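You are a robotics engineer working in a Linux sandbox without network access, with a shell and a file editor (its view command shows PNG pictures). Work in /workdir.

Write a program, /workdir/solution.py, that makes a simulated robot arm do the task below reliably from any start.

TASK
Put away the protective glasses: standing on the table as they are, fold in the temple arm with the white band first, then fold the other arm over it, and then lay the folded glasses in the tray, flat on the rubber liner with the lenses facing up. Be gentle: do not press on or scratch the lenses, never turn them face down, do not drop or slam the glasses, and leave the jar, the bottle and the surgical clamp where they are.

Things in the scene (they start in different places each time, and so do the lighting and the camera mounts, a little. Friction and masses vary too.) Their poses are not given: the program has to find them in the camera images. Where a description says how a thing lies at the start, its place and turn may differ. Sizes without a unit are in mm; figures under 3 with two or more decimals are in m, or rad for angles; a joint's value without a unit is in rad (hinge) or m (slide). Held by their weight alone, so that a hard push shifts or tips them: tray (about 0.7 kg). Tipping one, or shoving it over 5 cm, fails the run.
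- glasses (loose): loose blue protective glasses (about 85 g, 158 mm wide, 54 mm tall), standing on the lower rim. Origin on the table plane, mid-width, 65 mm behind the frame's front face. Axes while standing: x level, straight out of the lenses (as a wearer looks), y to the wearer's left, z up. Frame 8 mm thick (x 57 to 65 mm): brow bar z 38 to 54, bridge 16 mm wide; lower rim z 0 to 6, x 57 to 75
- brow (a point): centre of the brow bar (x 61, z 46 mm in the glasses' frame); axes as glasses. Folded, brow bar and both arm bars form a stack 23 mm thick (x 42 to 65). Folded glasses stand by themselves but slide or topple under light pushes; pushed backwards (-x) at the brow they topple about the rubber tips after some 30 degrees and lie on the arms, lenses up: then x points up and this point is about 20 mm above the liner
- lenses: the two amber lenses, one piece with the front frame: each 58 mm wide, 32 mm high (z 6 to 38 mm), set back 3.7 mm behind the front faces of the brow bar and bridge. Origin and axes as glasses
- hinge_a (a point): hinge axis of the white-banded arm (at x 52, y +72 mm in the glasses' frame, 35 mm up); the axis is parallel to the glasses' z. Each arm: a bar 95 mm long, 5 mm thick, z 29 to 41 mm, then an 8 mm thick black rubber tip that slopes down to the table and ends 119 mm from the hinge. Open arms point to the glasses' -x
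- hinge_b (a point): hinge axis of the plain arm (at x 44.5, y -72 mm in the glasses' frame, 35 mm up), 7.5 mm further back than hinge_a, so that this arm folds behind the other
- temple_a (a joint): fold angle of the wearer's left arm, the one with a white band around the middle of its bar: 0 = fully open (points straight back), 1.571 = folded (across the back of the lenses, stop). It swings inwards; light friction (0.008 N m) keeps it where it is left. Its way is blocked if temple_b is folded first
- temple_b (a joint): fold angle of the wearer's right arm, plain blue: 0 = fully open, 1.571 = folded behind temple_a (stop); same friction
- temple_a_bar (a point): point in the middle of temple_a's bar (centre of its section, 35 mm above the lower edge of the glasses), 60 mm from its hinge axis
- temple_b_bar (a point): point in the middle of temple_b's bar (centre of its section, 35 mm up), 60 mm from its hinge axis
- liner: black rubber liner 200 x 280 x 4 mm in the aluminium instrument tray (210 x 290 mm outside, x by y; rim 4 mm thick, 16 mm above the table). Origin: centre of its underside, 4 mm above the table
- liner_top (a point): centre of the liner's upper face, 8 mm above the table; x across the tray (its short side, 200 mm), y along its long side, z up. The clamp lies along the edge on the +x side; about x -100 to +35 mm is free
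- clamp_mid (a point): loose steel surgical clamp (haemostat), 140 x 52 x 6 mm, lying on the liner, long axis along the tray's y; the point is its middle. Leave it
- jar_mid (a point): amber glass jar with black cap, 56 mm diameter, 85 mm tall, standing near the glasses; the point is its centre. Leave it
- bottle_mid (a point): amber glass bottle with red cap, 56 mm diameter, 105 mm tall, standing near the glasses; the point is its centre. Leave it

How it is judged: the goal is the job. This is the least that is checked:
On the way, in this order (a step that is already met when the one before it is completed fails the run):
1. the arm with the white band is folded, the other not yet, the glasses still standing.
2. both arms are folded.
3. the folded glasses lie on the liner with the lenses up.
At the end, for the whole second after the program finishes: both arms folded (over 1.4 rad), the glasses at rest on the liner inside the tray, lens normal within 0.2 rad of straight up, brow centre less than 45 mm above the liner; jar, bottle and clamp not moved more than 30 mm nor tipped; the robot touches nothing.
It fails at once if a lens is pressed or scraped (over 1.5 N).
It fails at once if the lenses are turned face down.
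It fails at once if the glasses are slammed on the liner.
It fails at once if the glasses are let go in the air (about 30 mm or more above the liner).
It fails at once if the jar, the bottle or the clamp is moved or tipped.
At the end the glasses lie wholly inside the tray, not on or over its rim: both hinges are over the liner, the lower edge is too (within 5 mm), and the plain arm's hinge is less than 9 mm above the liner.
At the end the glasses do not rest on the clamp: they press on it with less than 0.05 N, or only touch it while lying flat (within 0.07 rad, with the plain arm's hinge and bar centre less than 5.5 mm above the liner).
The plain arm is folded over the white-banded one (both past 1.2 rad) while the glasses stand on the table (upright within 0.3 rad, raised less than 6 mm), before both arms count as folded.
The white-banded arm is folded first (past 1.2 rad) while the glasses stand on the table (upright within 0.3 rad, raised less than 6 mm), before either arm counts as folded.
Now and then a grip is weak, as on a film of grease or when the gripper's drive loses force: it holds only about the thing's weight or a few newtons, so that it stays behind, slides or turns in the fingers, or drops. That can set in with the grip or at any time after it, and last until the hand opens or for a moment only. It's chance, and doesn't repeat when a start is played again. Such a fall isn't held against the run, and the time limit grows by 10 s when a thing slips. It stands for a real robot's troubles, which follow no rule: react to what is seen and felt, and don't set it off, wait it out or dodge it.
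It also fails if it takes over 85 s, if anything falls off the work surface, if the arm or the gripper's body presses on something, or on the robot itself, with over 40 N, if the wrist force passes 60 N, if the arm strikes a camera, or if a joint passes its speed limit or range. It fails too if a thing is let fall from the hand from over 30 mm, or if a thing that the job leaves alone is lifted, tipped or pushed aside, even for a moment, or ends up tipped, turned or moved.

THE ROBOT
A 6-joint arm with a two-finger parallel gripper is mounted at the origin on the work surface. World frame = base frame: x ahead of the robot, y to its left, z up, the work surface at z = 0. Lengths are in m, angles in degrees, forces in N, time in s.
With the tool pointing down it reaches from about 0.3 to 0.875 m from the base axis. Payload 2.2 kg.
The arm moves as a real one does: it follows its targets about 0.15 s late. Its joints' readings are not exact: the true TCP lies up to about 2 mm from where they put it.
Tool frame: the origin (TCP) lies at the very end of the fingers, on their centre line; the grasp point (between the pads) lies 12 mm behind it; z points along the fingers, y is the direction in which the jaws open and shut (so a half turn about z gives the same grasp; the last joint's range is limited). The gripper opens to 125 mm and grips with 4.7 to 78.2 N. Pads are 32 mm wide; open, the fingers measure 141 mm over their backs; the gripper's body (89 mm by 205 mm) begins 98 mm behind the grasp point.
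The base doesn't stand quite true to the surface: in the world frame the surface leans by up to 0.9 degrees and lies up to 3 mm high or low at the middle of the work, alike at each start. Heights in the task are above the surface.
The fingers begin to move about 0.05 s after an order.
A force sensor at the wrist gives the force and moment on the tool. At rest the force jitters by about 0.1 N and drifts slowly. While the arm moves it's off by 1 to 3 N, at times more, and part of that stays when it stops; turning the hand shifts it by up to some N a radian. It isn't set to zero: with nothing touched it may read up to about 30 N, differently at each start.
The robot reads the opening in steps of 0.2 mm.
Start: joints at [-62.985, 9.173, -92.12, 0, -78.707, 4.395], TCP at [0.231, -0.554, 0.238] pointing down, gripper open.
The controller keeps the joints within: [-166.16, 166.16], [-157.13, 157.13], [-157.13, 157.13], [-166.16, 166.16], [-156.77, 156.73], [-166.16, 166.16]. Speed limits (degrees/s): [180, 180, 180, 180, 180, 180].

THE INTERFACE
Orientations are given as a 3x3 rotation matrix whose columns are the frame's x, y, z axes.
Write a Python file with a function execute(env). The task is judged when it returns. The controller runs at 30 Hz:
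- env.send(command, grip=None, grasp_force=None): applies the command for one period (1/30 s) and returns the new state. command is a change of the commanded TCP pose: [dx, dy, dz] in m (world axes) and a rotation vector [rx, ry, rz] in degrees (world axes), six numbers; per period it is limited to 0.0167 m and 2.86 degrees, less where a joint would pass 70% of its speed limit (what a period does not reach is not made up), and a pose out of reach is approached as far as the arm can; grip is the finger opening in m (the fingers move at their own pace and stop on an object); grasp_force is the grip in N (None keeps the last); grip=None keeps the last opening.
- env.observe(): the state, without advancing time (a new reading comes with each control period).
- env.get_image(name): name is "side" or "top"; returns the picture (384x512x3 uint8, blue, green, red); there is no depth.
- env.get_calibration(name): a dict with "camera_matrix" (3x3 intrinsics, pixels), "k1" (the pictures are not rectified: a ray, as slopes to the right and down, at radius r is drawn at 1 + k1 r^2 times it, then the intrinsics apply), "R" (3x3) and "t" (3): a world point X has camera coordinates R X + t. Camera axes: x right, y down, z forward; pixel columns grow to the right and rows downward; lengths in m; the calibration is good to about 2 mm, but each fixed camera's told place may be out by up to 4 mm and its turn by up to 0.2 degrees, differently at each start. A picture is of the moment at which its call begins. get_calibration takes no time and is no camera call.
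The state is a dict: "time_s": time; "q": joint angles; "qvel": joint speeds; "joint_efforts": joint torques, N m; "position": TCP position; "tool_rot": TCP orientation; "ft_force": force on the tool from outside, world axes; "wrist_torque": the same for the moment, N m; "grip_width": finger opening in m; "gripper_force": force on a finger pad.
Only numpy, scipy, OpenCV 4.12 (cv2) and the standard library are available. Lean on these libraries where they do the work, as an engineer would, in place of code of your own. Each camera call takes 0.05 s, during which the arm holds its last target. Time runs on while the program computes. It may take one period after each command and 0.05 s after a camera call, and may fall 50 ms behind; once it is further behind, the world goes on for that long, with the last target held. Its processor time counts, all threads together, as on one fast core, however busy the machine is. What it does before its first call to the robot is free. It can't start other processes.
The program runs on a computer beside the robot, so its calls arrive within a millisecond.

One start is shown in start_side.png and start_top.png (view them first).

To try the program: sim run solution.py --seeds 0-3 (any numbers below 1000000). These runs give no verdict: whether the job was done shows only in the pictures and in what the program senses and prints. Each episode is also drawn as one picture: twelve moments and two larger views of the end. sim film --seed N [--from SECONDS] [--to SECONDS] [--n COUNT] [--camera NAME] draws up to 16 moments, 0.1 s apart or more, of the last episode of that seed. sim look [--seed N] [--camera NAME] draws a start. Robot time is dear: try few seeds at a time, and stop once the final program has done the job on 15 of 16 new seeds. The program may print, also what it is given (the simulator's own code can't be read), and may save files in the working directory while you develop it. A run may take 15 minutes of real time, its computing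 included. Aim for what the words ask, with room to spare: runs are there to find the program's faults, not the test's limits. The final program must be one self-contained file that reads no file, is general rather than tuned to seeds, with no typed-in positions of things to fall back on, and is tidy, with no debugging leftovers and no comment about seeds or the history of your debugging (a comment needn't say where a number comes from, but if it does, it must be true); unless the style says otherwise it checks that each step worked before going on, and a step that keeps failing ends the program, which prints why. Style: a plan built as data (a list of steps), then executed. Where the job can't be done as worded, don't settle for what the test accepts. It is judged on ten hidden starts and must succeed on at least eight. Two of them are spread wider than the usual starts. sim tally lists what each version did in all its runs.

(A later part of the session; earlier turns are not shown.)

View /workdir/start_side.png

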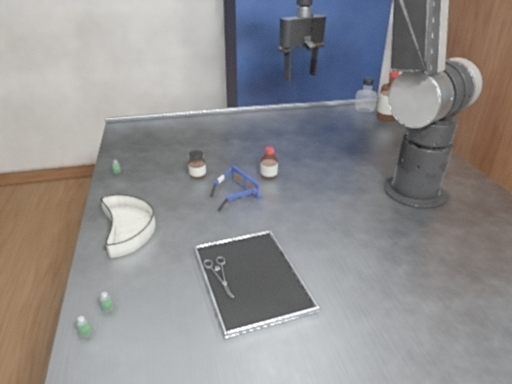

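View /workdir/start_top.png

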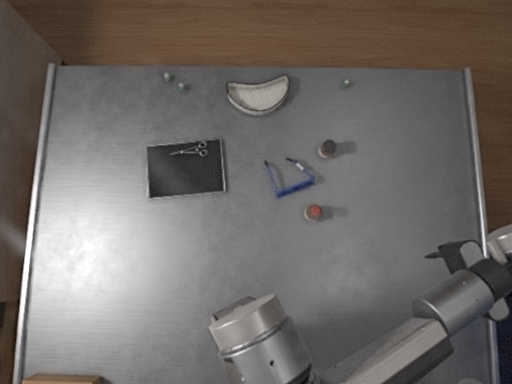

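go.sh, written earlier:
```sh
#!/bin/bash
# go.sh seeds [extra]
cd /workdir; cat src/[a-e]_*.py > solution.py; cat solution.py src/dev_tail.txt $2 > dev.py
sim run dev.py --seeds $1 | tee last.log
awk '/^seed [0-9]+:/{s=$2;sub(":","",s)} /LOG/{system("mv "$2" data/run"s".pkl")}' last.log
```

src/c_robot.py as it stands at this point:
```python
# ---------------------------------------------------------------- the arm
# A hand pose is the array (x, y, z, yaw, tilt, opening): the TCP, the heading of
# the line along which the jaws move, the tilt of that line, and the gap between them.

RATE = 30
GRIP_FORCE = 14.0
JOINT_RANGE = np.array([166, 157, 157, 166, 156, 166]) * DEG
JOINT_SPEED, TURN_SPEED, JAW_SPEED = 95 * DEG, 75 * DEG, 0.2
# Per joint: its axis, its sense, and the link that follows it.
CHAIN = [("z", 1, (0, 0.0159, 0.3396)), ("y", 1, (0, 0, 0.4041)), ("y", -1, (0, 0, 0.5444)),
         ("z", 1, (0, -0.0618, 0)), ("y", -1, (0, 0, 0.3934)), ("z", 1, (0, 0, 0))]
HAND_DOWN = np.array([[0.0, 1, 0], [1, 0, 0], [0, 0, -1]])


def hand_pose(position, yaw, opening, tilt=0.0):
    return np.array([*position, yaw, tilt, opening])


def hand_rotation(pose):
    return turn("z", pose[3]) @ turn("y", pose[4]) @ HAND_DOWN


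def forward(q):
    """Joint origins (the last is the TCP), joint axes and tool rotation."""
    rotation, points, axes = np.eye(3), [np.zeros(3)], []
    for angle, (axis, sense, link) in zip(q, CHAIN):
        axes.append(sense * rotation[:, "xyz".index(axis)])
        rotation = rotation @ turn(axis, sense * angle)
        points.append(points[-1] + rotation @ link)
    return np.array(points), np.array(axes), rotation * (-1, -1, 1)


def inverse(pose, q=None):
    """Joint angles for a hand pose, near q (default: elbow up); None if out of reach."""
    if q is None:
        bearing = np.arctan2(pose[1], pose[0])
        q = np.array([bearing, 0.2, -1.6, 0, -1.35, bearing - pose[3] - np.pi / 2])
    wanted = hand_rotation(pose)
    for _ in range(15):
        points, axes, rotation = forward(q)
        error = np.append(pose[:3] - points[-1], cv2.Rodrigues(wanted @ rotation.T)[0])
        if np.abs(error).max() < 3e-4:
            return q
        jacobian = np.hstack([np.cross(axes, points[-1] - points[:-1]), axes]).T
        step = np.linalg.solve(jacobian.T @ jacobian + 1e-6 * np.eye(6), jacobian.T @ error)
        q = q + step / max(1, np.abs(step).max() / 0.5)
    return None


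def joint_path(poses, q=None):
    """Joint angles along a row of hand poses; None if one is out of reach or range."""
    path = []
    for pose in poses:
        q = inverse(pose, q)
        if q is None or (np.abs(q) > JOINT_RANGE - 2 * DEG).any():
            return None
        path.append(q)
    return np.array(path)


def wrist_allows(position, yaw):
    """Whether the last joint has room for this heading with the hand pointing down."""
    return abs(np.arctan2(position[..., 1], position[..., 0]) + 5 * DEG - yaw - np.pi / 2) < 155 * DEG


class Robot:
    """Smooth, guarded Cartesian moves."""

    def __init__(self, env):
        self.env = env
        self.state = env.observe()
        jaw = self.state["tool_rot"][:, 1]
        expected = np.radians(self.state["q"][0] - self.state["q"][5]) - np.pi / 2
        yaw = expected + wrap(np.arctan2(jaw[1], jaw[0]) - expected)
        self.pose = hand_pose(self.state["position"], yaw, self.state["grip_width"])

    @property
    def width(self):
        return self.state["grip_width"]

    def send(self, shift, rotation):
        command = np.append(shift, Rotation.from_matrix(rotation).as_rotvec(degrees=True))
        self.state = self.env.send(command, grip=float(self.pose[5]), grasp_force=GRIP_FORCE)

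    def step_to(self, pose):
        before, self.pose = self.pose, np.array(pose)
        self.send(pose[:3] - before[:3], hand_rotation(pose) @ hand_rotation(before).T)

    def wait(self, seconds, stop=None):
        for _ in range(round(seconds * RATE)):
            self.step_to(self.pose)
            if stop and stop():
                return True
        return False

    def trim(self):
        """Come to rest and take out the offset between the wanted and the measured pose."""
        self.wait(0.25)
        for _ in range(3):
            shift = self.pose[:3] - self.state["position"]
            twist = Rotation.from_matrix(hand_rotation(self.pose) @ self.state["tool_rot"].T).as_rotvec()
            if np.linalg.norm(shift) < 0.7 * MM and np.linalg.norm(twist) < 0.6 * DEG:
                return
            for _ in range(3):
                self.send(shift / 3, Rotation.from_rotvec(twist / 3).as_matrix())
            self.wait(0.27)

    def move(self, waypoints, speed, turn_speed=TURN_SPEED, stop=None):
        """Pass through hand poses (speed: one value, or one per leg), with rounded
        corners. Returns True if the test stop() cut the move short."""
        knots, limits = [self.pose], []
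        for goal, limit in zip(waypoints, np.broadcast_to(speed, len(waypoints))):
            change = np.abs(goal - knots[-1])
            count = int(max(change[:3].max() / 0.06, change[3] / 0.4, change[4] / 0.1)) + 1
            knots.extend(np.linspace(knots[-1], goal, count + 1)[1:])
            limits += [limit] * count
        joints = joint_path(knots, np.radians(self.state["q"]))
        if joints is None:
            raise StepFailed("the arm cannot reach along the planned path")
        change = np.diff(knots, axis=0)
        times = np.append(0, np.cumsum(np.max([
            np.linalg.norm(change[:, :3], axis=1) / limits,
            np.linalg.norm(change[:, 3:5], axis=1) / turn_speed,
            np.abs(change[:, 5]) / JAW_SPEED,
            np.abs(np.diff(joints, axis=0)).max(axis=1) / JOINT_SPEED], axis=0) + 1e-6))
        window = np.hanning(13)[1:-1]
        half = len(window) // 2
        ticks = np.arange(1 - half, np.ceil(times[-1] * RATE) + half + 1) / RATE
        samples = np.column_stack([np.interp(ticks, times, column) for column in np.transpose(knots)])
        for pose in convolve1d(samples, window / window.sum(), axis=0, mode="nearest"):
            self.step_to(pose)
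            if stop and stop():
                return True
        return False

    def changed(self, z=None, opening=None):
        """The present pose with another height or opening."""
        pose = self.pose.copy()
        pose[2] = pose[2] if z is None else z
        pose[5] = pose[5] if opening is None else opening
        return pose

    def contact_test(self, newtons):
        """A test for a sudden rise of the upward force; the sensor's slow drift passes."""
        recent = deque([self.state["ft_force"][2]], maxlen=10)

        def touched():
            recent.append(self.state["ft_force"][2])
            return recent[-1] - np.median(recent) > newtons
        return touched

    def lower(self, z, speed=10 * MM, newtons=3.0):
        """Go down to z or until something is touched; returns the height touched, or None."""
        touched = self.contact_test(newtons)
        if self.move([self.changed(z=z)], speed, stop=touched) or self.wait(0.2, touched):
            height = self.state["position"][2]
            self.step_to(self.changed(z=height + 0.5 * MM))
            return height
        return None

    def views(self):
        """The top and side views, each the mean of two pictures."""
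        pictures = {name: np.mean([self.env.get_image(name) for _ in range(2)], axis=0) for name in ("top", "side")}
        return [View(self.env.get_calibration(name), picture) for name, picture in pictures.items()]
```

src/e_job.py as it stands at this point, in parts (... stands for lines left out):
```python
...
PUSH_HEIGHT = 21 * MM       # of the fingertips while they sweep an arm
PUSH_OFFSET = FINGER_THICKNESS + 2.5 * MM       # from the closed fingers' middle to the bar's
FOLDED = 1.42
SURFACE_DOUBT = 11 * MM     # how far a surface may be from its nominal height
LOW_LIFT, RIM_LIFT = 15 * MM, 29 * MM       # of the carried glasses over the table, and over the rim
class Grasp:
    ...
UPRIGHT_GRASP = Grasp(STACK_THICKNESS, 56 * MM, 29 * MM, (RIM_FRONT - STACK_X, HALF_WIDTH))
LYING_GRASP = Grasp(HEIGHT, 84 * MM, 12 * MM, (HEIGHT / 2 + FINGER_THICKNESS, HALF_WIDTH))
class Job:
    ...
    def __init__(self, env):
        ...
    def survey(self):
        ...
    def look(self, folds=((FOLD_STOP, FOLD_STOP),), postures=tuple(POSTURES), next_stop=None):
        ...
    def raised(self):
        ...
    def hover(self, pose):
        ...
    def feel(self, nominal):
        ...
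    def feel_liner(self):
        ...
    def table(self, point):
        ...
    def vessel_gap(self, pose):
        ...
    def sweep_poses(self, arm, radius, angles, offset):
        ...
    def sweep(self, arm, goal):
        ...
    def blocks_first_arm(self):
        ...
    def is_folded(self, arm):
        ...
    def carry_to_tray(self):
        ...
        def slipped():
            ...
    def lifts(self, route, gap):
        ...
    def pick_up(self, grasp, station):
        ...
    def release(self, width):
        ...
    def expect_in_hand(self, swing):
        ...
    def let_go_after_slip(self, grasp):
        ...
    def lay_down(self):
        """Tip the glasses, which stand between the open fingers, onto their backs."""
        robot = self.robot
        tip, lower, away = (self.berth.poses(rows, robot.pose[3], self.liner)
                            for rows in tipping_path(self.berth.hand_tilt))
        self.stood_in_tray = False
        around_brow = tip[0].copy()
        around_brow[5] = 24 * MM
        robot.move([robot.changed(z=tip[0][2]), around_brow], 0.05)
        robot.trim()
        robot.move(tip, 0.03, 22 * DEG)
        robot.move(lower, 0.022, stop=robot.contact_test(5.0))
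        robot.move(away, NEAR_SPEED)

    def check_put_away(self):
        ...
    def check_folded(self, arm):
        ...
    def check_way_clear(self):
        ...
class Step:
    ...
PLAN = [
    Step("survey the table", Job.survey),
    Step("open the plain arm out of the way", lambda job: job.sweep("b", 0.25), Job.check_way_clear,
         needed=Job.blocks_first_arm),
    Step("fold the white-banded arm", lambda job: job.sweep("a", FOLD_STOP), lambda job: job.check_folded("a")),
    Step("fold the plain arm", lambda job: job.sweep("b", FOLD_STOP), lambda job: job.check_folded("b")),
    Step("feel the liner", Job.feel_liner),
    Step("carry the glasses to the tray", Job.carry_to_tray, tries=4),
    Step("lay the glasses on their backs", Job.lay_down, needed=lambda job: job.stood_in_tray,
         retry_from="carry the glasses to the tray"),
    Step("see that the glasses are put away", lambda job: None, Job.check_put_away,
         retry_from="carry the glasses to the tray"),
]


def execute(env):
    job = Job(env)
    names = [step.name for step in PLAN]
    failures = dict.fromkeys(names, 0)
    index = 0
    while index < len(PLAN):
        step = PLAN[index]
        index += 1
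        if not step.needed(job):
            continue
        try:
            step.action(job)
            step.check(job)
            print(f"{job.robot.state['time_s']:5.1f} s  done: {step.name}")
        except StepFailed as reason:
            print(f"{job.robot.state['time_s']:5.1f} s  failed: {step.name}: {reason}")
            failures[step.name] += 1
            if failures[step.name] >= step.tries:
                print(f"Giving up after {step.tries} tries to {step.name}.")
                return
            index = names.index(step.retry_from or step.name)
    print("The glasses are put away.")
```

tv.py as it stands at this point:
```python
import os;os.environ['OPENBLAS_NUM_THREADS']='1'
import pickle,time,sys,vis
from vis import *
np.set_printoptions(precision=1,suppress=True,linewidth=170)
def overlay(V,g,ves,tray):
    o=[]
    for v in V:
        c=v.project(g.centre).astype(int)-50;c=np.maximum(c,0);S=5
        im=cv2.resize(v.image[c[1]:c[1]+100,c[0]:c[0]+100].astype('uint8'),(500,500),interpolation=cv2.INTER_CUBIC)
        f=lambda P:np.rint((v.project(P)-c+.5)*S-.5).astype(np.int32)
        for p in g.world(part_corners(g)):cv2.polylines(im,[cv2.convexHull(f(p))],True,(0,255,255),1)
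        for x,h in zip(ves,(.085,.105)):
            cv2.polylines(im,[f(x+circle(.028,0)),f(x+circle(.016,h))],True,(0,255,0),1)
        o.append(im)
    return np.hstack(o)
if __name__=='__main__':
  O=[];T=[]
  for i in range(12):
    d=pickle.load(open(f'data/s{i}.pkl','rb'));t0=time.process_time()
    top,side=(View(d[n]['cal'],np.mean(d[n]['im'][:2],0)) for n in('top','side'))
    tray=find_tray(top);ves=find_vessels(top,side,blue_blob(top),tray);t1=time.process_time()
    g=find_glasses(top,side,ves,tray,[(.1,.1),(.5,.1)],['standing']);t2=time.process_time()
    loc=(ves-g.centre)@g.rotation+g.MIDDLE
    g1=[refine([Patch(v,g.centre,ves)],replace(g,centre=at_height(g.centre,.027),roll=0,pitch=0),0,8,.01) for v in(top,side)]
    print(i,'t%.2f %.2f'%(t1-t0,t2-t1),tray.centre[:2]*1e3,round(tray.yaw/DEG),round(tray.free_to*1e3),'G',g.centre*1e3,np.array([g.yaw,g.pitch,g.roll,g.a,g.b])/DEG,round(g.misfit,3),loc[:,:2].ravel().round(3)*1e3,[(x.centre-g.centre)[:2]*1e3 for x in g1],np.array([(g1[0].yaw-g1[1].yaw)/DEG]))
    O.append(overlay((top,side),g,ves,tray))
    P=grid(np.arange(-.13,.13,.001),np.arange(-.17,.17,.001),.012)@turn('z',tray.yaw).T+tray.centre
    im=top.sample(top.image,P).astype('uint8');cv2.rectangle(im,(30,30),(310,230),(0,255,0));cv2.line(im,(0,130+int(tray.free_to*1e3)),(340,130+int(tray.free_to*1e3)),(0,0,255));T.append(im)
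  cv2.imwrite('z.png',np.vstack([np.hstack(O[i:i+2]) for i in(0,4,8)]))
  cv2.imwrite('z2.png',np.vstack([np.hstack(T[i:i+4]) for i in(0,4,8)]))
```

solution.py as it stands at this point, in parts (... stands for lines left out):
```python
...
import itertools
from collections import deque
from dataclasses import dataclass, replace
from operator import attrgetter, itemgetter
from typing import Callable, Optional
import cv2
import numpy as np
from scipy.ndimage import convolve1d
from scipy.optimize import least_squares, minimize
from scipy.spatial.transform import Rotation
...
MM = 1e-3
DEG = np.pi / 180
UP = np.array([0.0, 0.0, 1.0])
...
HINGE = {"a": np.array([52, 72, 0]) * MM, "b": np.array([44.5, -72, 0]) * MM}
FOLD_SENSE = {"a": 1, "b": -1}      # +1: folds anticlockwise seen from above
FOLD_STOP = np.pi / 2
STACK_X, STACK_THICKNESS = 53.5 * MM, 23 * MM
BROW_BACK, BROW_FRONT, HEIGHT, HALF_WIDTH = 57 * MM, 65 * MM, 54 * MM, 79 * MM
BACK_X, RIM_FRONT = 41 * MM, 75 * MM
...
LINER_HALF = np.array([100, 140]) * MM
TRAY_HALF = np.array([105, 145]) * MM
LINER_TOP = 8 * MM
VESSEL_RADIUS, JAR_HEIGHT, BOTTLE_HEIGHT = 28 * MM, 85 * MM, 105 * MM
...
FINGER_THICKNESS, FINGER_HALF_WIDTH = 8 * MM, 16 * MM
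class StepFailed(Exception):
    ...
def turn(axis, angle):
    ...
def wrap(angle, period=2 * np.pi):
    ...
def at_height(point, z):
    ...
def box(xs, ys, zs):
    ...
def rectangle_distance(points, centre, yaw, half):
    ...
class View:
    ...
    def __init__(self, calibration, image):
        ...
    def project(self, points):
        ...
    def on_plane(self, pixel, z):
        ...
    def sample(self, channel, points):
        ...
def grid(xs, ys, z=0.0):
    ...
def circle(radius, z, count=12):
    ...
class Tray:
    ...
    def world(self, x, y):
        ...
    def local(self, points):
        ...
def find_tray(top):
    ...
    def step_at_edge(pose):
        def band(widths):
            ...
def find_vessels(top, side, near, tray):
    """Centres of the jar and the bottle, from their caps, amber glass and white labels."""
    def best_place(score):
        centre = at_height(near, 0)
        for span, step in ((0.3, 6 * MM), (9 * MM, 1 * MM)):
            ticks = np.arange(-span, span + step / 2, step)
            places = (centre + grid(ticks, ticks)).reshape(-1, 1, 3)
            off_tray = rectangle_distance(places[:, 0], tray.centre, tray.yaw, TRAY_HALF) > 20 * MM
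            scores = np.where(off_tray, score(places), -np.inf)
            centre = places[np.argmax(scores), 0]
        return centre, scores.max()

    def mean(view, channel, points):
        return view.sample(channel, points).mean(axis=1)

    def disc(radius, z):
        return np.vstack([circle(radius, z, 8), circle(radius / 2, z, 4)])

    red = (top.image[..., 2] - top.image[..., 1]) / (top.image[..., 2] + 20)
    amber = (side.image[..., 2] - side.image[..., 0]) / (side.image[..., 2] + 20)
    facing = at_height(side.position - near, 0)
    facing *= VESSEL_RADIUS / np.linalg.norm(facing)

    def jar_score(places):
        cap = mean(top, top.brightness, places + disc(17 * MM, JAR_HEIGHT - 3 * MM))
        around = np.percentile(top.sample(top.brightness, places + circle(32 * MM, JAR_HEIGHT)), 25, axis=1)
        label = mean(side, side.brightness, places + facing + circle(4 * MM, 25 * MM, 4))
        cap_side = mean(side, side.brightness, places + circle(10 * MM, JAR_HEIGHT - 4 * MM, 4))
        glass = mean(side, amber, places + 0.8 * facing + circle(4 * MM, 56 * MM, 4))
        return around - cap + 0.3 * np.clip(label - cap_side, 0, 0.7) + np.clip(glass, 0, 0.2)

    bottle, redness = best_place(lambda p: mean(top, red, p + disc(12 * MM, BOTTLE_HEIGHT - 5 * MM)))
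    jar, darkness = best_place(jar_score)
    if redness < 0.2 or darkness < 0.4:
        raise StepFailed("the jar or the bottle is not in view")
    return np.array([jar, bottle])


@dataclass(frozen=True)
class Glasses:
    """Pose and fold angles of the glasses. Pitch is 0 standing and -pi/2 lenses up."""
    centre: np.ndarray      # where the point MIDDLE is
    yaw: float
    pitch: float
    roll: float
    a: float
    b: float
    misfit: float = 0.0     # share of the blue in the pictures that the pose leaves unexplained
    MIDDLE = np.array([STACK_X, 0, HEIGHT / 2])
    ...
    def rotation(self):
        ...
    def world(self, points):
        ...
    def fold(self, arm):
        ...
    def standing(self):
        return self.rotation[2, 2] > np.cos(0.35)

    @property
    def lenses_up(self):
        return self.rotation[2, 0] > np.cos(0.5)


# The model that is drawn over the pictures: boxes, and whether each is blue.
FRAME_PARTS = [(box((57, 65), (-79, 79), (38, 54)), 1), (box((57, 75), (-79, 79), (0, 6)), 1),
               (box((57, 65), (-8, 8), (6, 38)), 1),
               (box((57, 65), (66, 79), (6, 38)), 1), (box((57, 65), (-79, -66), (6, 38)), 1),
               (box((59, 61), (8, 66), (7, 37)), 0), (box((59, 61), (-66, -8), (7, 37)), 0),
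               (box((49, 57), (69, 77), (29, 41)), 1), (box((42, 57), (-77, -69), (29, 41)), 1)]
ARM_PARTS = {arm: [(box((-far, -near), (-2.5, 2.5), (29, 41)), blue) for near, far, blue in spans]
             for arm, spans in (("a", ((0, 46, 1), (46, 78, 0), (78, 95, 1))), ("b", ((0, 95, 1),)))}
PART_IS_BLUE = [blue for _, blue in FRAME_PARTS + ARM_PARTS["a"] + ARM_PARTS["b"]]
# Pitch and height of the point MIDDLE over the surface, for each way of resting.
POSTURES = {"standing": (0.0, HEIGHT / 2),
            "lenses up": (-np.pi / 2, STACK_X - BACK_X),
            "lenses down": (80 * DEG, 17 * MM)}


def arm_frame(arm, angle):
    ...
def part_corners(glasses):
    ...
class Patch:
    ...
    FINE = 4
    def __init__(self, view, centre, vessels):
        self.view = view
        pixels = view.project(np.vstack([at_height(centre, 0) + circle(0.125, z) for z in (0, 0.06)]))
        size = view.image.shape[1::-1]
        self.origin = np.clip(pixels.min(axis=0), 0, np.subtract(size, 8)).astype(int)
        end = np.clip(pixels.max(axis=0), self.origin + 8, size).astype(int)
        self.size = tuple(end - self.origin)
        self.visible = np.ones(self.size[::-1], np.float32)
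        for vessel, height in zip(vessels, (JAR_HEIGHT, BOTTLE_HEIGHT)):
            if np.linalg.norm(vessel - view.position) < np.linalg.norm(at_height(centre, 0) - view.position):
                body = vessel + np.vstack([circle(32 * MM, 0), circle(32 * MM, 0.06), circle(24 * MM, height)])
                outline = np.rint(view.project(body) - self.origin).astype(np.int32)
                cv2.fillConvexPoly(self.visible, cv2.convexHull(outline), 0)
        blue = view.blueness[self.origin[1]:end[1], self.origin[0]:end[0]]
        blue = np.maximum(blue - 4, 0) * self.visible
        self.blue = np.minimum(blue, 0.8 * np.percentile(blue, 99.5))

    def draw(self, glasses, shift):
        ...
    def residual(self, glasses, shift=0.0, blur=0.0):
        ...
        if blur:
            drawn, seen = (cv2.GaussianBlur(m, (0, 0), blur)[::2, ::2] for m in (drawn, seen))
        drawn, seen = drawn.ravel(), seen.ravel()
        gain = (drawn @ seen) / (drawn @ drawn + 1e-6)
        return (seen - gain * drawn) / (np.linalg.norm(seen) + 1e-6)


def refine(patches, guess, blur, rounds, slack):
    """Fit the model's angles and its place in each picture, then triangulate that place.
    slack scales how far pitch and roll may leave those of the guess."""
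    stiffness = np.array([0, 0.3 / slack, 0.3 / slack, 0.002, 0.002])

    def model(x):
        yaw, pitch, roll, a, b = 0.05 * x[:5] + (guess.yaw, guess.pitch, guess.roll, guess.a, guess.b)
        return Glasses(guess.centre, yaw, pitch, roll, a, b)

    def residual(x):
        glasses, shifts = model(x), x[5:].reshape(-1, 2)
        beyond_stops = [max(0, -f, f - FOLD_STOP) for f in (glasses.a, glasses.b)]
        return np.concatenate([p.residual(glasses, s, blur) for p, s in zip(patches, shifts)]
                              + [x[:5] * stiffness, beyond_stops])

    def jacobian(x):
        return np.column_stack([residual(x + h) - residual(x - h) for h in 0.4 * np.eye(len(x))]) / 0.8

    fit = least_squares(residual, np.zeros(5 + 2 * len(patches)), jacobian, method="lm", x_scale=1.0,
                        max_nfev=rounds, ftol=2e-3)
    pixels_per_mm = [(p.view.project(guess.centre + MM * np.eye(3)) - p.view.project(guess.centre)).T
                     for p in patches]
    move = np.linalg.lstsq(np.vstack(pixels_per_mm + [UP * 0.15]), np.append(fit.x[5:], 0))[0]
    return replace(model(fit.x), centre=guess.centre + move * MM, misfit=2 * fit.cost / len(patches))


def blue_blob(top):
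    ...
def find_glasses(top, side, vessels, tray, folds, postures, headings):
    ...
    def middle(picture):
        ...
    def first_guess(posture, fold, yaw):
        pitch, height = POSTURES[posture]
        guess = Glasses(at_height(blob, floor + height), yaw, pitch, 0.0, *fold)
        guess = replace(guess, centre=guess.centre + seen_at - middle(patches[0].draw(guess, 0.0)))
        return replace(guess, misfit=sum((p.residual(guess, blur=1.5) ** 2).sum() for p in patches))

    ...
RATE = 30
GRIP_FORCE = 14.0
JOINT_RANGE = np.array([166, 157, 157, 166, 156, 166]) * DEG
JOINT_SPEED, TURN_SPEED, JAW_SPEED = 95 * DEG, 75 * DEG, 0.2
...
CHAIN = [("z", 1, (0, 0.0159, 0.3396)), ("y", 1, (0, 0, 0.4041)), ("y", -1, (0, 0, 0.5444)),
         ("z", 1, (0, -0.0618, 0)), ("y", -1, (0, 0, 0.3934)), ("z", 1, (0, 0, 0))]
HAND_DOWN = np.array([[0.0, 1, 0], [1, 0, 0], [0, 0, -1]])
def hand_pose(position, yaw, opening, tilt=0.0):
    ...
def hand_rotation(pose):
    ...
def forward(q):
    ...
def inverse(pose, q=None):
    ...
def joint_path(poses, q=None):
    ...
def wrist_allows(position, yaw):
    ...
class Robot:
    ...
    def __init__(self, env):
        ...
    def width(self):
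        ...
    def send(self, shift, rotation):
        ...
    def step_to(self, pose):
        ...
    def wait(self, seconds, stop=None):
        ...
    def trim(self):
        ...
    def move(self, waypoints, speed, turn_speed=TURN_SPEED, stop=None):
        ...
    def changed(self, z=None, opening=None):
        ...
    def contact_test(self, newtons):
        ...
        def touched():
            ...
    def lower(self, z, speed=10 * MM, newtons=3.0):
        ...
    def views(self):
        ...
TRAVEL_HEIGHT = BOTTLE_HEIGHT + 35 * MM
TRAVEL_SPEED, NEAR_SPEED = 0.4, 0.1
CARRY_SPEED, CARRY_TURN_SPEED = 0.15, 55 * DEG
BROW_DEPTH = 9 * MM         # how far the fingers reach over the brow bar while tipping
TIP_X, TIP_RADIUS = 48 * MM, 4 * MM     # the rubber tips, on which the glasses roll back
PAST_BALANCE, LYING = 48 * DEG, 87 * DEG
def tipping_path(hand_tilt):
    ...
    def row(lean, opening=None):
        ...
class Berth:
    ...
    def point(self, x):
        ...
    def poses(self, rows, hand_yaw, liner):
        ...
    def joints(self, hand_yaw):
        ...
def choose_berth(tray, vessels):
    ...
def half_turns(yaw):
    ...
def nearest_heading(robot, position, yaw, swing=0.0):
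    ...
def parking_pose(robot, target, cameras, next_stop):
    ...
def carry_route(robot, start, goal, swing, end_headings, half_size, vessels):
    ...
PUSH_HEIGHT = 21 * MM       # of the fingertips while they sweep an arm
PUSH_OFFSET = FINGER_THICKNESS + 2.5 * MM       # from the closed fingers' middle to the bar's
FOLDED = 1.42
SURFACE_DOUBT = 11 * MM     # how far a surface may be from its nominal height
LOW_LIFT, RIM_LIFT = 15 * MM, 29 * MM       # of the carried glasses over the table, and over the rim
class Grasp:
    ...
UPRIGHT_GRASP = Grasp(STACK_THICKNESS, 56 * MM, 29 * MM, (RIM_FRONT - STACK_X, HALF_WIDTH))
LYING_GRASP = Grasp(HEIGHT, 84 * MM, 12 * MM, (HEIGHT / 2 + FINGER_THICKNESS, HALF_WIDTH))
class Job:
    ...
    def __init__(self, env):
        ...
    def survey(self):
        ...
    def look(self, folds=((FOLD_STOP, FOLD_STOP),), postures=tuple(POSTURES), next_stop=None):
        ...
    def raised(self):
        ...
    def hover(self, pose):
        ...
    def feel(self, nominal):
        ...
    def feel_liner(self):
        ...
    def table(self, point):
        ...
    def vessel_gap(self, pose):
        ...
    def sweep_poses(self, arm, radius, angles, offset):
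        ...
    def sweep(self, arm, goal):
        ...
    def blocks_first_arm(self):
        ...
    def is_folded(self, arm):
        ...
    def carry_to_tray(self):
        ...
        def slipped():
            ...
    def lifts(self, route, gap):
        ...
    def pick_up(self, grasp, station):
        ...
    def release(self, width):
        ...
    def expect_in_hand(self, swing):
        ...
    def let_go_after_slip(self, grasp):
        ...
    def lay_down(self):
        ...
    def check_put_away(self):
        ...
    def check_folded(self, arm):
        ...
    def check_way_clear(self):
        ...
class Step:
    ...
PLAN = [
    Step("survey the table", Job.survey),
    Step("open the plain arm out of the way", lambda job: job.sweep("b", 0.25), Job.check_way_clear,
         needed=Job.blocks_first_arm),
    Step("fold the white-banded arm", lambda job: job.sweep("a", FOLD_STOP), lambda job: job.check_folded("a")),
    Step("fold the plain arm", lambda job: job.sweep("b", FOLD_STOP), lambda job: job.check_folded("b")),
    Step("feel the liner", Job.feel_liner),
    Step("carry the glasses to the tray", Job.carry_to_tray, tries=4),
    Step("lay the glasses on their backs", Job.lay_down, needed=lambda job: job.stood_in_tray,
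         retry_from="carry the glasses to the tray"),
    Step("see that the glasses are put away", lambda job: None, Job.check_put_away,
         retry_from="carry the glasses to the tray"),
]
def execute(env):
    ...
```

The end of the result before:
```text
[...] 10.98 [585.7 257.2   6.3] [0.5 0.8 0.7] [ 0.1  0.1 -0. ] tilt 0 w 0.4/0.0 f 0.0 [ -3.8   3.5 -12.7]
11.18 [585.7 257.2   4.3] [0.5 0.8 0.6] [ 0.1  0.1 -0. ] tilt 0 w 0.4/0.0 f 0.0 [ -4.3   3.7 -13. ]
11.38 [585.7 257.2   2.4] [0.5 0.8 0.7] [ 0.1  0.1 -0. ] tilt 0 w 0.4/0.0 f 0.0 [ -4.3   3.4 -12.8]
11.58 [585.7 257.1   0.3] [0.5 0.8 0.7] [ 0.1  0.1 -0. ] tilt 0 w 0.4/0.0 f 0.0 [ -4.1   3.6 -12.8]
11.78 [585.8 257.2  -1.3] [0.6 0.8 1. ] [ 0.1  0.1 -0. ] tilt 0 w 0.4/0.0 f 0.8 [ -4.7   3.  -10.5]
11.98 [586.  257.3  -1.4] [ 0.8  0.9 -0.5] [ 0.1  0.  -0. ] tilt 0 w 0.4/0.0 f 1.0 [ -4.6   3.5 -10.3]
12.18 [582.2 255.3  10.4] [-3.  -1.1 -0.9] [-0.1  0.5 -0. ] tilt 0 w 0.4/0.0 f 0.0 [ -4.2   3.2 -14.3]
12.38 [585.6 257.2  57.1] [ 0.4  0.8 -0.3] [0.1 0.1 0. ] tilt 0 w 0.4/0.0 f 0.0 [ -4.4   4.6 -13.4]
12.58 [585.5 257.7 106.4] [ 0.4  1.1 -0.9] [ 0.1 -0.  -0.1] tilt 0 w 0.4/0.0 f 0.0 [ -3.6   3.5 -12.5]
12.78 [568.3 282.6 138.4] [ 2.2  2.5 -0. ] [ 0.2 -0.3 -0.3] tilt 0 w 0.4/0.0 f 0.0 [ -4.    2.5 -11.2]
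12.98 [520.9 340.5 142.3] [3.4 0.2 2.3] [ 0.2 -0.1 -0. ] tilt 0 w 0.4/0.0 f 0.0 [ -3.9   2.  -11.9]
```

```bash
cd /workdir; python3 - <<'E'
s=open('src/c_robot.py').read()
i=s.index('    def send(');j=s.index('    def wait(')
s=s[:i]+'''    def offset(self, pose):
        """Shift and rotation vector from the measured pose to a pose."""
        twist = Rotation.from_matrix(hand_rotation(pose) @ self.state["tool_rot"].T).as_rotvec()
        return np.append(pose[:3] - self.state["position"], twist)

    def step_to(self, pose):
        """One period's move, plus a share of the error against the pose that is now due."""
        twist = Rotation.from_matrix(hand_rotation(pose) @ hand_rotation(self.pose).T).as_rotvec()
        command = np.append(pose[:3] - self.pose[:3], twist) + FEEDBACK * self.offset(self.sent[0])
        command[3:] /= DEG
        self.sent.append(np.array(pose))
        self.state = self.env.send(command, grip=float(pose[5]), grasp_force=GRIP_FORCE)

'''+s[j:]
i=s.index('    def trim(');j=s.index('    def move(')
s=s[:i]+'''    def settle(self):
        """Wait until the hand has arrived."""
        self.wait(0.1)
        self.wait(0.6, lambda: np.linalg.norm(self.offset(self.pose)[:3]) < 1 * MM)

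'''+s[j:]
s=s.replace('''        self.pose = hand_pose(self.state["position"], yaw, self.state["grip_width"])
''','''        start = hand_pose(self.state["position"], yaw, self.state["grip_width"])
        self.sent = deque([start] * (LAG + 1), maxlen=LAG + 1)

    @property
    def pose(self):
        """The hand pose last asked for."""
        return self.sent[-1]
''')
s=s.replace("RATE = 30\n","RATE = 30\nLAG, FEEDBACK = 4, 0.12     # periods by which the arm trails its targets; share of the error made up per period\n")
open('src/c_robot.py','w').write(s)
s=open('src/e_job.py').read()
s=s.replace(".trim()",".settle()").replace("0.03, 22 * DEG","0.03, 17 * DEG")
open('src/e_job.py','w').write(s)
s=open('src/dev_tail.txt').read()
s=s.replace("Robot.send","Robot.step_to").replace("send(self,a,b)","send(self,a)")
s=s.replace("def execute(env):",'''_ld=Job.lay_down
def ld(self):
    n=len(_LOG['s']);_ld(self);S=_LOG['s'][n:]
    e=np.array([b[1]['position']-a[0][:3] for a,b in zip(S,S[4:])])*1e3
    print('   lay err',e.min(0).round(1),e.max(0).round(1),'padN/100',[int(100*max(s['gripper_force'] for p,s in S[i:i+8])) for i in range(0,len(S),8)])
Job.lay_down=ld
np.set_printoptions(suppress=True)
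def execute(env):''')
open('src/dev_tail.txt','w').write(s)
E
./go.sh 1-4
```

```text
seed 1: ran (49.75 s, 0.98 s of it while the program computed)
  peaks (forces smoothed over 0.04 s; joint_speed as a share of its limit): {'wrist_N': 6.14, 'joint_speed': 0.51}
  printed:
       see [ 540.3 -280.2   32.9] ypr [274.3  -0.2   0.1] ab 0.17 0.16 mis 0.18 tray [ -84. -559.] ves [112. -28. -44. 155.]
      0.0 s  done: survey the table
       touch t=9.7 [ 536. -254.] 3.9 aim -11.0
       see [ 540.5 -279.8   33.2] ypr [275.    0.3   0.5] ab 1.61 0.17 mis 0.19 tray [ -84. -559.] ves [112. -30. -41. 155.]
     11.2 s  done: fold the white-banded arm
       see [ 541.3 -278.5   34.8] ypr [273.6   0.4   0. ] ab 1.61 1.51 mis 0.16 tray [ -83. -557.] ves [114. -28. -44. 153.]
     20.6 s  done: fold the plain arm
       touch t=25.2 [603. 247.] 6.8 aim -3.0
     25.2 s  done: feel the liner
       route [[0.54, -0.28, -1.51], [0.58, 0.19, -3.18], [0.59, 0.25, -3.18]] gap 37
       grip t=30.9 22.1 14.0 berth 178 35
     37.9 s  done: carry the glasses to the tray
     46.3 s  done: lay the glasses on their backs
       see [622.  250.6  21.7] ypr [181.4 -84.6   1.6] ab 1.57 1.57 mis 0.12 tray [-23. -25.] ves [117. 642. -58. 477.]
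     48.0 s  done: see that the glasses are put away
    The glasses are put away.
    LOG /workdir/data/r1799221439_8312.pkl
seed 2: ran (50.32 s, 0.98 s of it while the program computed)
  peaks (forces smoothed over 0.04 s; joint_speed as a share of its limit): {'wrist_N': 7.06, 'joint_speed': 0.54}
  printed:
       see [536.7 294.3  23.2] ypr [184.7  -0.4   0.4] ab 0.31 0.31 mis 0.08 tray [-47. 607.] ves [126.  -3. -50. 159.]
      0.0 s  done: survey the table
       touch t=10.9 [562. 298.] -2.1 aim -11.0
       see [536.5 295.   22.7] ypr [185.8  -0.5   0.2] ab 1.53 0.31 mis 0.08 tray [-47. 607.] ves [125.  -5. -47. 161.]
     12.6 s  done: fold the white-banded arm
       see [537.  294.4  22.7] ypr [185.8  -0.2   0.1] ab 1.57 1.57 mis 0.07 tray [-47. 607.] ves [126.  -5. -46. 160.]
     21.7 s  done: fold the plain arm
       touch t=25.8 [ 408. -299.] 11.2 aim -3.0
     25.8 s  done: feel the liner
       route [[0.54, 0.29, 0.1], [0.53, 0.27, 0.0], [0.39, -0.3, -0.22]] gap 36
       grip t=31.8 22.1 14.0 berth 167 35
     39.3 s  done: carry the glasses to the tray
     47.1 s  done: lay the glasses on their backs
       see [ 430.9 -301.6   18.1] ypr [171.2 -81.4   2.1] ab 1.57 1.55 mis 0.23 tray [-19.   2.] ves [ 109. -579.  -99. -462.]
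     48.6 s  done: see that the glasses are put away
    The glasses are put away.
    LOG /workdir/data/r1799221444_8314.pkl
seed 3: ran (48.22 s, 1.02 s of it while the program computed)
  peaks (forces smoothed over 0.04 s; joint_speed as a share of its limit): {'wrist_N': 7.77, 'joint_speed': 0.54}
  printed:
       see [562.8 -71.5  27.5] ypr [203.4  -0.4   0.9] ab 0.58 0.08 mis 0.10 tray [  84. -380.] ves [-55. 156. 119.  22.]
      0.0 s  done: survey the table
       touch t=9.5 [586. -59.] 2.1 aim -11.0
       see [560.7 -72.3  27.8] ypr [203.4  -0.2   0.8] ab 1.57 0.08 mis 0.09 tray [  82. -381.] ves [-58. 156. 117.  22.]
     11.1 s  done: fold the white-banded arm
       see [560.1 -74.   29.3] ypr [201.2  -0.4   0.4] ab 1.58 1.61 mis 0.08 tray [  82. -383.] ves [-65. 153. 115.  25.]
     20.5 s  done: fold the plain arm
       touch t=25.3 [520. 321.] 5.2 aim -3.0
     25.3 s  done: feel the liner
       route [[0.56, -0.07, -2.77], [0.53, 0.03, -1.99], [0.53, 0.32, -0.17]] gap 58
       grip t=30.7 22.1 14.0 berth -10 35
     37.0 s  done: carry the glasses to the tray
     44.9 s  done: lay the glasses on their backs
       see [497.4 318.7  13.3] ypr [ -5.2 -83.8  -1.3] ab 1.57 1.57 mis 0.19 tray [-45.  -6.] ves [ 224. -493.    6. -459.]
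     46.5 s  done: see that the glasses are put away
    The glasses are put away.
    LOG /workdir/data/r1799221437_8316.pkl
seed 4: ran (48.01 s, 1.01 s of it while the program computed)
  peaks (forces smoothed over 0.04 s; joint_speed as a share of its limit): {'wrist_N': 5.37, 'joint_speed': 0.52}
  printed:
       see [559.1 225.4  23.9] ypr [15.4 -0.8 -0.1] ab 0.56 0.23 mis 0.18 tray [-160.  443.] ves [116. -30. -43. 164.]
      0.0 s  done: survey the table
       touch t=10.4 [535. 217.] -1.5 aim -11.0
       see [560.4 226.2  23.5] ypr [15.5 -0.5  0. ] ab 1.61 0.22 mis 0.14 tray [-159.  444.] ves [114. -30. -44. 164.]
     11.9 s  done: fold the white-banded arm
       see [560.3 226.8  22.4] ypr [14.3 -0.8  0.2] ab 1.63 1.54 mis 0.13 tray [-159.  444.] ves [115. -29. -48. 162.]
     20.8 s  done: fold the plain arm
       touch t=24.1 [ 604. -231.] 12.3 aim -3.0
     24.1 s  done: feel the liner
       route [[0.56, 0.23, -2.89], [0.55, 0.09, -2.07], [0.59, -0.23, -0.16]] gap 59
       grip t=29.6 22.1 14.0 berth 171 35
     36.2 s  done: carry the glasses to the tray
     44.5 s  done: lay the glasses on their backs
       see [ 623.9 -232.5   21.3] ypr [174.1 -80.5   3.5] ab 1.57 1.56 mis 0.16 tray [-22.   1.] ves [  -7. -463.  211. -586.]
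     46.3 s  done: see that the glasses are put away
    The glasses are put away.
    LOG /workdir/data/r1799221438_8322.pkl
seed 1 drawn, picture: /workdir/pics/film_18_1.png
seed 2 drawn, picture: /workdir/pics/film_18_2.png
seed 3 drawn, picture: /workdir/pics/film_18_3.png
seed 4 drawn, picture: /workdir/pics/film_18_4.png
4 run
```

```bash
cd /workdir; cat > ov.py <<'E'
import pickle,sys
from solution import *
import tv
def load(n,k):
    r=pickle.load(open(f'data/run{n}.pkl','rb'))['looks'][k]
    return [View(c,i) for c,i in r['views']],r
def crop(v,g,draw=True,H=36,S=7):
    c=np.maximum(v.project(g.centre).astype(int)-H,0)
    im=cv2.resize(v.image[c[1]:c[1]+2*H,c[0]:c[0]+2*H].astype('uint8'),(2*H*S,)*2,interpolation=cv2.INTER_CUBIC)
    f=lambda P:np.rint((v.project(P)-c+.5)*S-.5).astype(np.int32)
    if draw:
        for p in g.world(part_corners(g)):cv2.polylines(im,[cv2.convexHull(f(p))],True,(0,255,255),1)
    return im
if __name__=='__main__':
    O=[]
    for a in sys.argv[1:]:
        n,k=a.split(':');V,r=load(n,int(k));g=Glasses(**r['g'])
        O.append(np.hstack([crop(v,g,d) for v in V for d in(0,1)]))
    cv2.imwrite('z.png',np.vstack(O))
E
cat > lay.py <<'E'
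import pickle,sys,numpy as np
for n in sys.argv[1:]:
    S=pickle.load(open(f'data/run{n}.pkl','rb'))['s'];I=[i for i,(p,s) in enumerate(S) if abs(p[4])>1e-3]
    if not I:continue
    S=S[I[0]-10:I[0]+190]
    e=np.array([b[1]['position']-a[0][:3] for a,b in zip(S,S[4:])])*1e3
    print(n,e.min(0).round(1),e.max(0).round(1),[int(100*max(s['gripper_force'] for p,s in S[i:i+8])) for i in range(0,len(S),8)])
E
python3 lay.py 0 1 2 3 4; python3 ov.py 1:-1 3:-1 4:-1
```

View /workdir/z.png

```text
0 [-2.4 -1.  -4.2] [0.9 0.9 0.6] [0, 0, 9, 9, 6, 3, 1, 10, 16, 8, 12, 13, 13, 13, 12, 11, 13, 13, 12, 14, 0, 0, 0, 0, 0]
1 [-1.  -1.5 -1.7] [1.9 1.5 4.1] [0, 6, 10, 9, 5, 4, 3, 1, 4, 6, 8, 9, 15, 14, 15, 15, 13, 14, 14, 11, 17, 14, 0, 0, 0]
2 [-2.4 -0.7 -0.9] [1.  1.1 2.8] [0, 0, 11, 8, 6, 5, 3, 1, 34, 5, 7, 8, 14, 14, 13, 13, 12, 12, 14, 13, 16, 17, 0, 0, 0]
3 [-2.  -2.  -2.4] [1.9 1.6 2.2] [0, 0, 7, 6, 4, 3, 3, 1, 1, 4, 7, 8, 10, 9, 8, 9, 10, 12, 13, 14, 11, 12, 0, 0, 0]
4 [-1.  -1.1 -1.9] [2.1 1.  4.3] [0, 0, 11, 7, 4, 3, 2, 0, 4, 5, 6, 8, 12, 11, 12, 11, 11, 11, 12, 12, 14, 15, 0, 0, 0]
```

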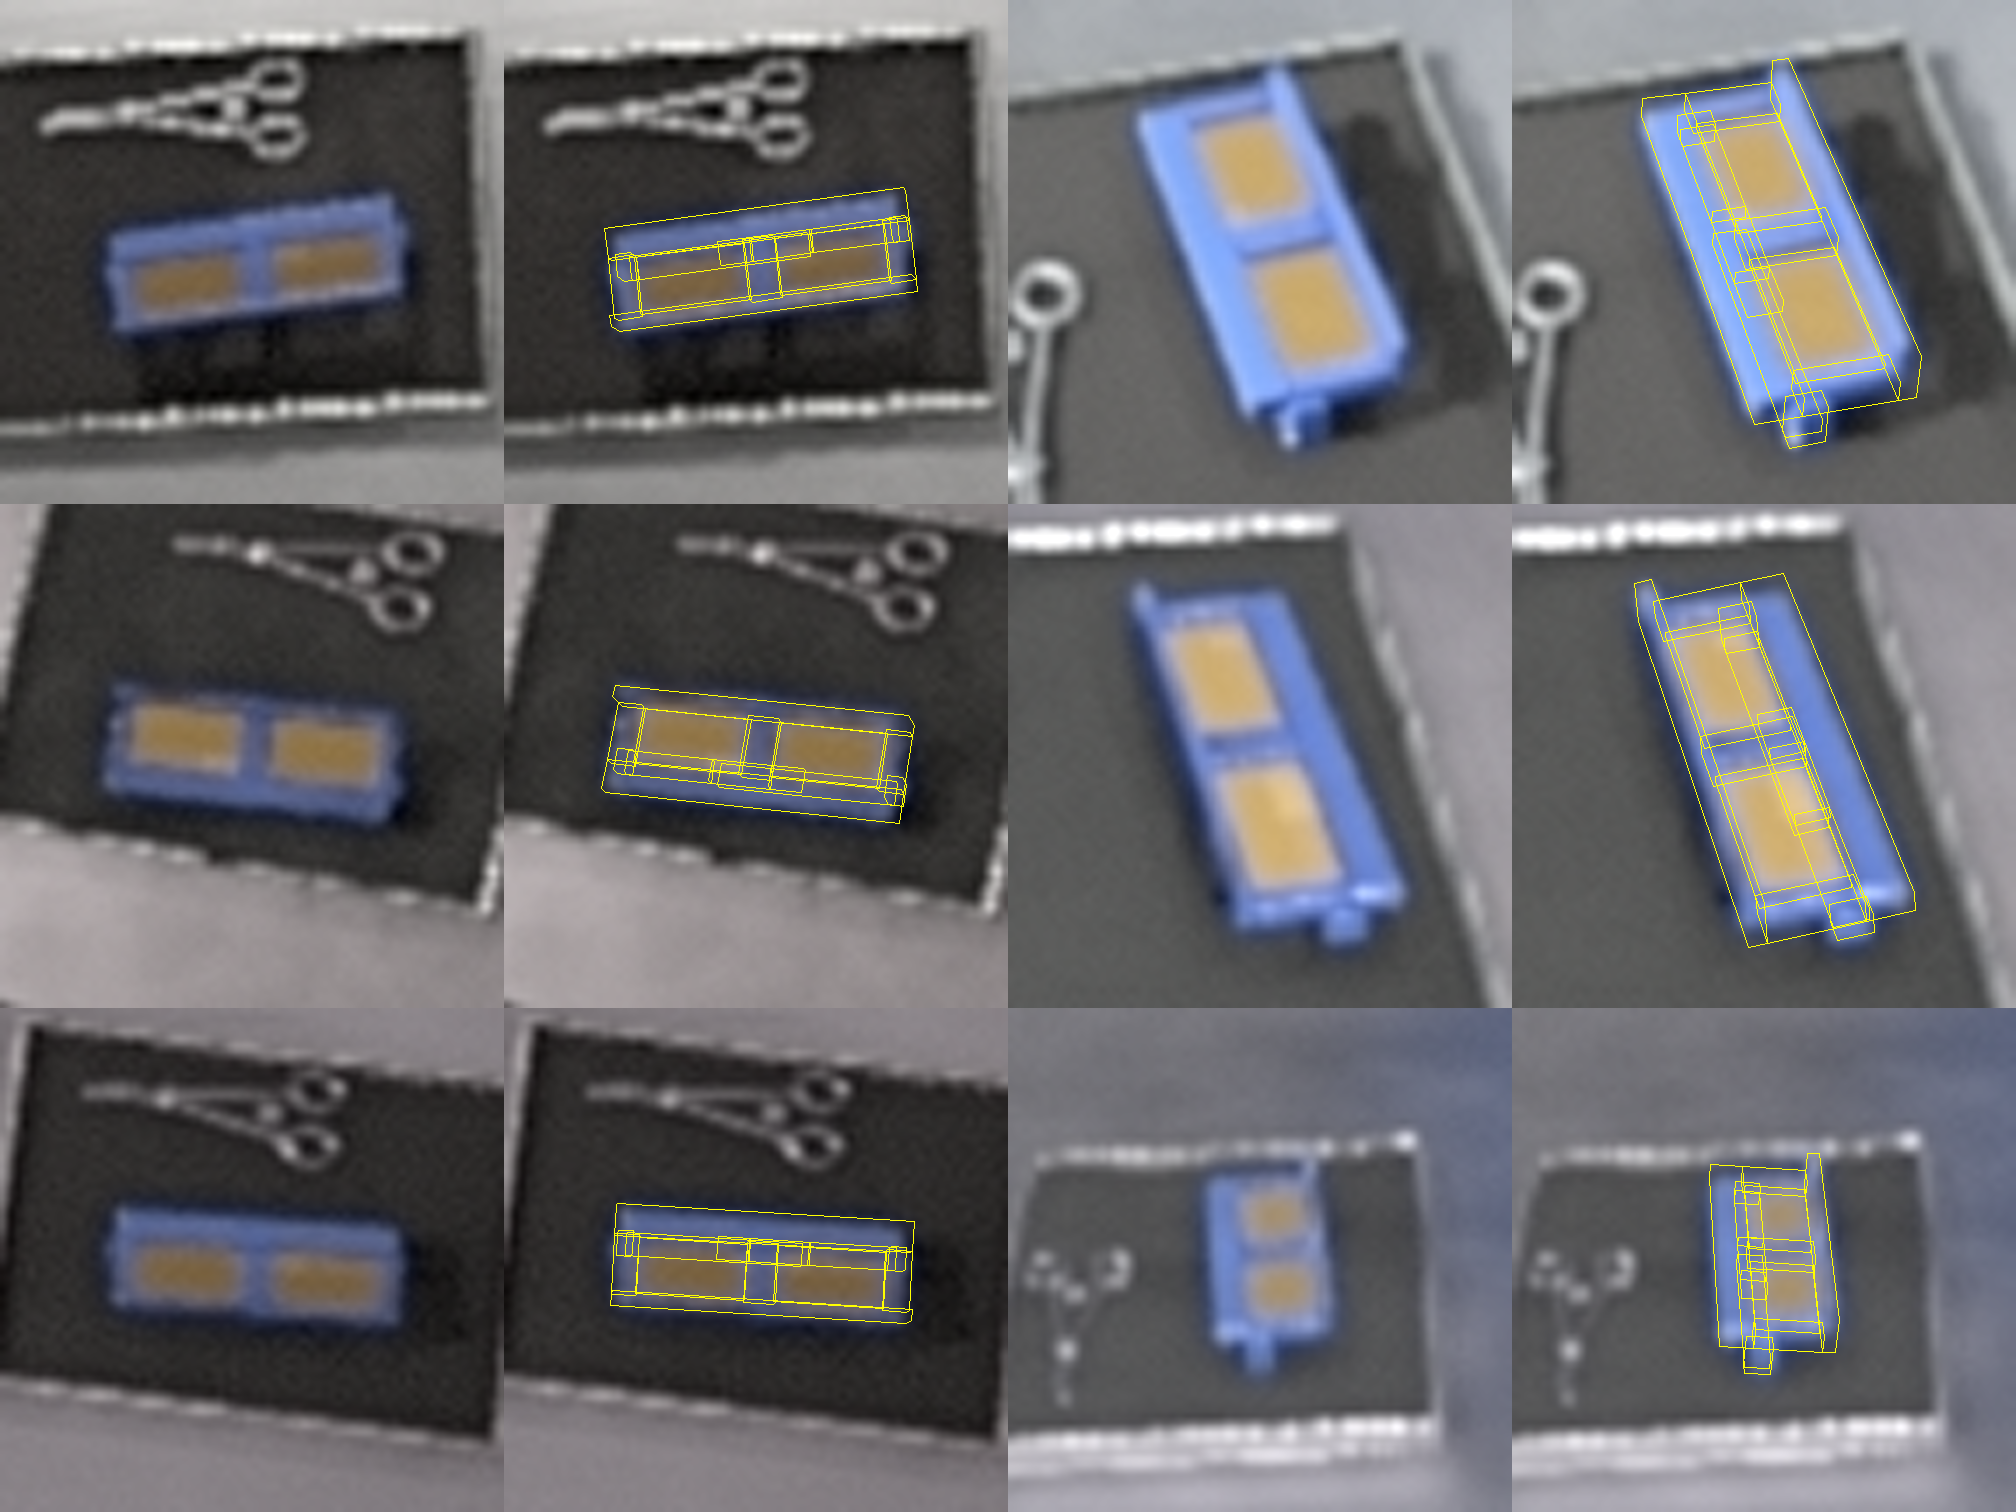

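```bash
cd /workdir; python3 - <<'E'
s=open('src/b_vision.py').read()
i=s.index('# The model that is drawn');j=s.index('# Pitch and height')
s=s[:i]+'''# The model that is drawn over the pictures: boxes with their colours, as (blue, amber).
BLUE, AMBER, WHITE = (255, 0), (0, 255), (0, 0)
FRAME_PARTS = [(box((57, 65), (-76, 76), (38, 54)), BLUE), (box((57, 75), (-76, 76), (0, 6)), BLUE),
               (box((57, 65), (-8, 8), (6, 38)), BLUE),
               (box((57, 65), (66, 76), (6, 38)), BLUE), (box((57, 65), (-76, -66), (6, 38)), BLUE),
               (box((59, 61), (8, 66), (6, 38)), AMBER), (box((59, 61), (-66, -8), (6, 38)), AMBER),
               (box((49, 57), (70, 79), (29, 41)), BLUE), (box((42, 57), (-79, -70), (29, 41)), BLUE)]
ARM_PARTS = {arm: [(box((-far, -near), (-2.5, 2.5), (29, 41)), colour) for near, far, colour in spans]
             for arm, spans in (("a", ((0, 46, BLUE), (46, 78, WHITE), (78, 95, BLUE))), ("b", ((0, 95, BLUE),)))}
PART_COLOURS = [colour for _, colour in FRAME_PARTS + ARM_PARTS["a"] + ARM_PARTS["b"]]
'''+s[j:]
i=s.index('        for vessel, height in zip(vessels');j=s.index('def refine(')
s=s[:i]+'''        self.colour = view.blueness[self.origin[1]:end[1], self.origin[0]:end[0]].copy()
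        for vessel, height in zip(vessels, (JAR_HEIGHT, BOTTLE_HEIGHT)):
            body = vessel + np.vstack([circle(33 * MM, 0), circle(33 * MM, 0.06), circle(24 * MM, height)])
            outline = np.rint(view.project(body) - self.origin).astype(np.int32)
            cv2.fillConvexPoly(self.visible, cv2.convexHull(outline), 0)
        self.colour *= self.visible
        self.blue = np.maximum(self.colour - 8, 0)

    def draw(self, glasses, shift=0.0):
        """How much of each pixel the model covers in blue and in amber."""
        corners = part_corners(glasses)
        pixels = self.view.project(glasses.world(corners)) + shift - self.origin
        fixed = np.rint(((pixels + 0.5) * self.FINE - 0.5) * 16).astype(np.int32)
        in_front = glasses.rotation[:, 0] @ (self.view.position - glasses.centre)
        canvas = np.zeros((*np.multiply(self.size[::-1], self.FINE), 2), np.uint8)
        for i in np.argsort(corners[..., 0].mean(axis=1) * np.sign(in_front)):
            cv2.fillConvexPoly(canvas, cv2.convexHull(fixed[i]), PART_COLOURS[i], cv2.LINE_8, 4)
        return cv2.resize(canvas, self.size, interpolation=cv2.INTER_AREA).astype(np.float32)

    def residual(self, glasses, shift=0.0, blur=0.0):
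        """Seen minus drawn colour, scaled so that an empty drawing leaves a norm of 1."""
        drawn = cv2.GaussianBlur(self.draw(glasses, shift), (0, 0), SIG) * self.visible[..., None]
        seen = self.colour
        if blur:
            drawn, seen = (cv2.GaussianBlur(m, (0, 0), blur)[::2, ::2] for m in (drawn, seen))
        drawn, seen = drawn.reshape(-1, 2), seen.ravel()
        blue, amber = np.linalg.solve(drawn.T @ drawn + np.eye(2), drawn.T @ seen)
        return (seen - drawn @ [max(blue, 0), min(amber, 0)]) / (np.linalg.norm(seen) + 1e-6)

SIG=0.8
'''+s[j:]
s=s.replace("middle(patches[0].draw(guess, 0.0))","middle(patches[0].draw(guess)[..., 0])").replace("share of the blue in","share of the colour in")
open('src/b_vision.py','w').write(s)
E
cat src/[a-e]_*.py > solution.py; cat > tune.py <<'E'
import os;os.environ['OPENBLAS_NUM_THREADS']='1'
import solution as so,ov,time
from solution import *
np.set_printoptions(precision=1,suppress=True,linewidth=170)
R=[[ov.load(n,k) for n in range(5)] for k in(0,2,-1)]
for sig in(.6,.8,1.,1.2):
  so.SIG=sig
  for row in R:
    G=[]
    for V,r in row:
        g=Glasses(**r['g']);P=[Patch(v,g.centre,r['ves']) for v in V];g=replace(g,roll=0,pitch=round(g.pitch/1.57)*np.pi/2)
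        G.append(refine(P,g,0,10,15))
    print(sig,'mis %.3f'%np.mean([g.misfit for g in G]),*[np.array([getattr(g,k)/DEG for g in G]) for k in('pitch','roll','a','b')])
E
python3 tune.py
```

```text
0.6 mis 0.181 [-2.4  2.2 -0.5 -0.6 -2.1] [-0.3 -0.9  0.3  1.3 -1.2] [ 4.8 10.4 17.4 33.1 33. ] [12.9  9.5 17.9  6.5 12.9]
0.6 mis 0.161 [-1.9  4.4 -0.1 -1.4 -6.4] [-0.3 -0.7  0.1  1.6 -0.4] [92.1 93.  90.  90.6 95.1] [92.  84.8 90.2 91.7 90.5]
0.6 mis 0.210 [-90.2 -86.3 -87.8 -87.7 -88.5] [ 1.6  1.6  2.9 -1.2  2.8] [90.  90.  90.  89.9 90. ] [78.2 89.3 83.4 90.  89.6]
0.8 mis 0.144 [-2.2  1.  -0.4 -0.6 -2.5] [-0.3 -0.4  0.6  1.1 -1.2] [ 4.8 10.3 17.5 33.1 33.2] [12.8  9.4 18.4  6.6 12.6]
0.8 mis 0.132 [-1.6  5.2 -0.1 -1.9 -6.6] [ 0.2  0.2  0.1  1.9 -0.4] [92.1 92.6 90.  90.6 94.7] [91.6 84.6 90.2 91.9 90.7]
0.8 mis 0.177 [-90.2 -85.4 -87.3 -88.  -88.9] [ 1.6  1.7  2.1 -1.1  2.6] [90.  90.  90.  89.9 90. ] [78.2 88.9 83.2 90.  89.6]
1.0 mis 0.112 [-2.   1.2 -0.5 -0.2 -5.1] [-0.2 -0.3  0.7  1.4 -1.5] [ 4.6 10.4 17.6 33.3 33.7] [13.   9.4 18.4  6.4 11.6]
1.0 mis 0.110 [-1.2  3.6 -1.6 -0.8 -6.6] [ 0.  -0.3  0.8  1.7 -0. ] [92.3 93.1 89.9 90.7 94.1] [91.3 85.1 90.1 92.  90.6]
1.0 mis 0.150 [-90.8 -84.6 -86.2 -88.1 -85.4] [ 2.   1.7  2.6 -1.1  2.6] [90.  90.  90.  89.9 90. ] [77.7 89.6 61.6 90.  89.6]
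1.2 mis 0.091 [-1.9  1.1  0.1  0.  -2.7] [-0.4  0.3  0.5  0.9 -0.9] [ 4.9  9.2 17.5 33.2 32.9] [12.9 10.4 18.3  5.3 12.5]
1.2 mis 0.092 [-0.5  2.8 -1.5 -1.4 -5.6] [-0.  -0.3  0.7  2.1 -0.2] [92.4 92.6 89.7 90.8 93.6] [91.2 85.1 90.  92.  90.3]
1.2 mis 0.129 [-89.  -85.  -87.6 -88.6 -85.5] [ 1.3  1.6  2.5 -1.1  2.6] [90.  90.  90.  89.9 90. ] [78.7 89.7 59.9 90.  89.6]
```

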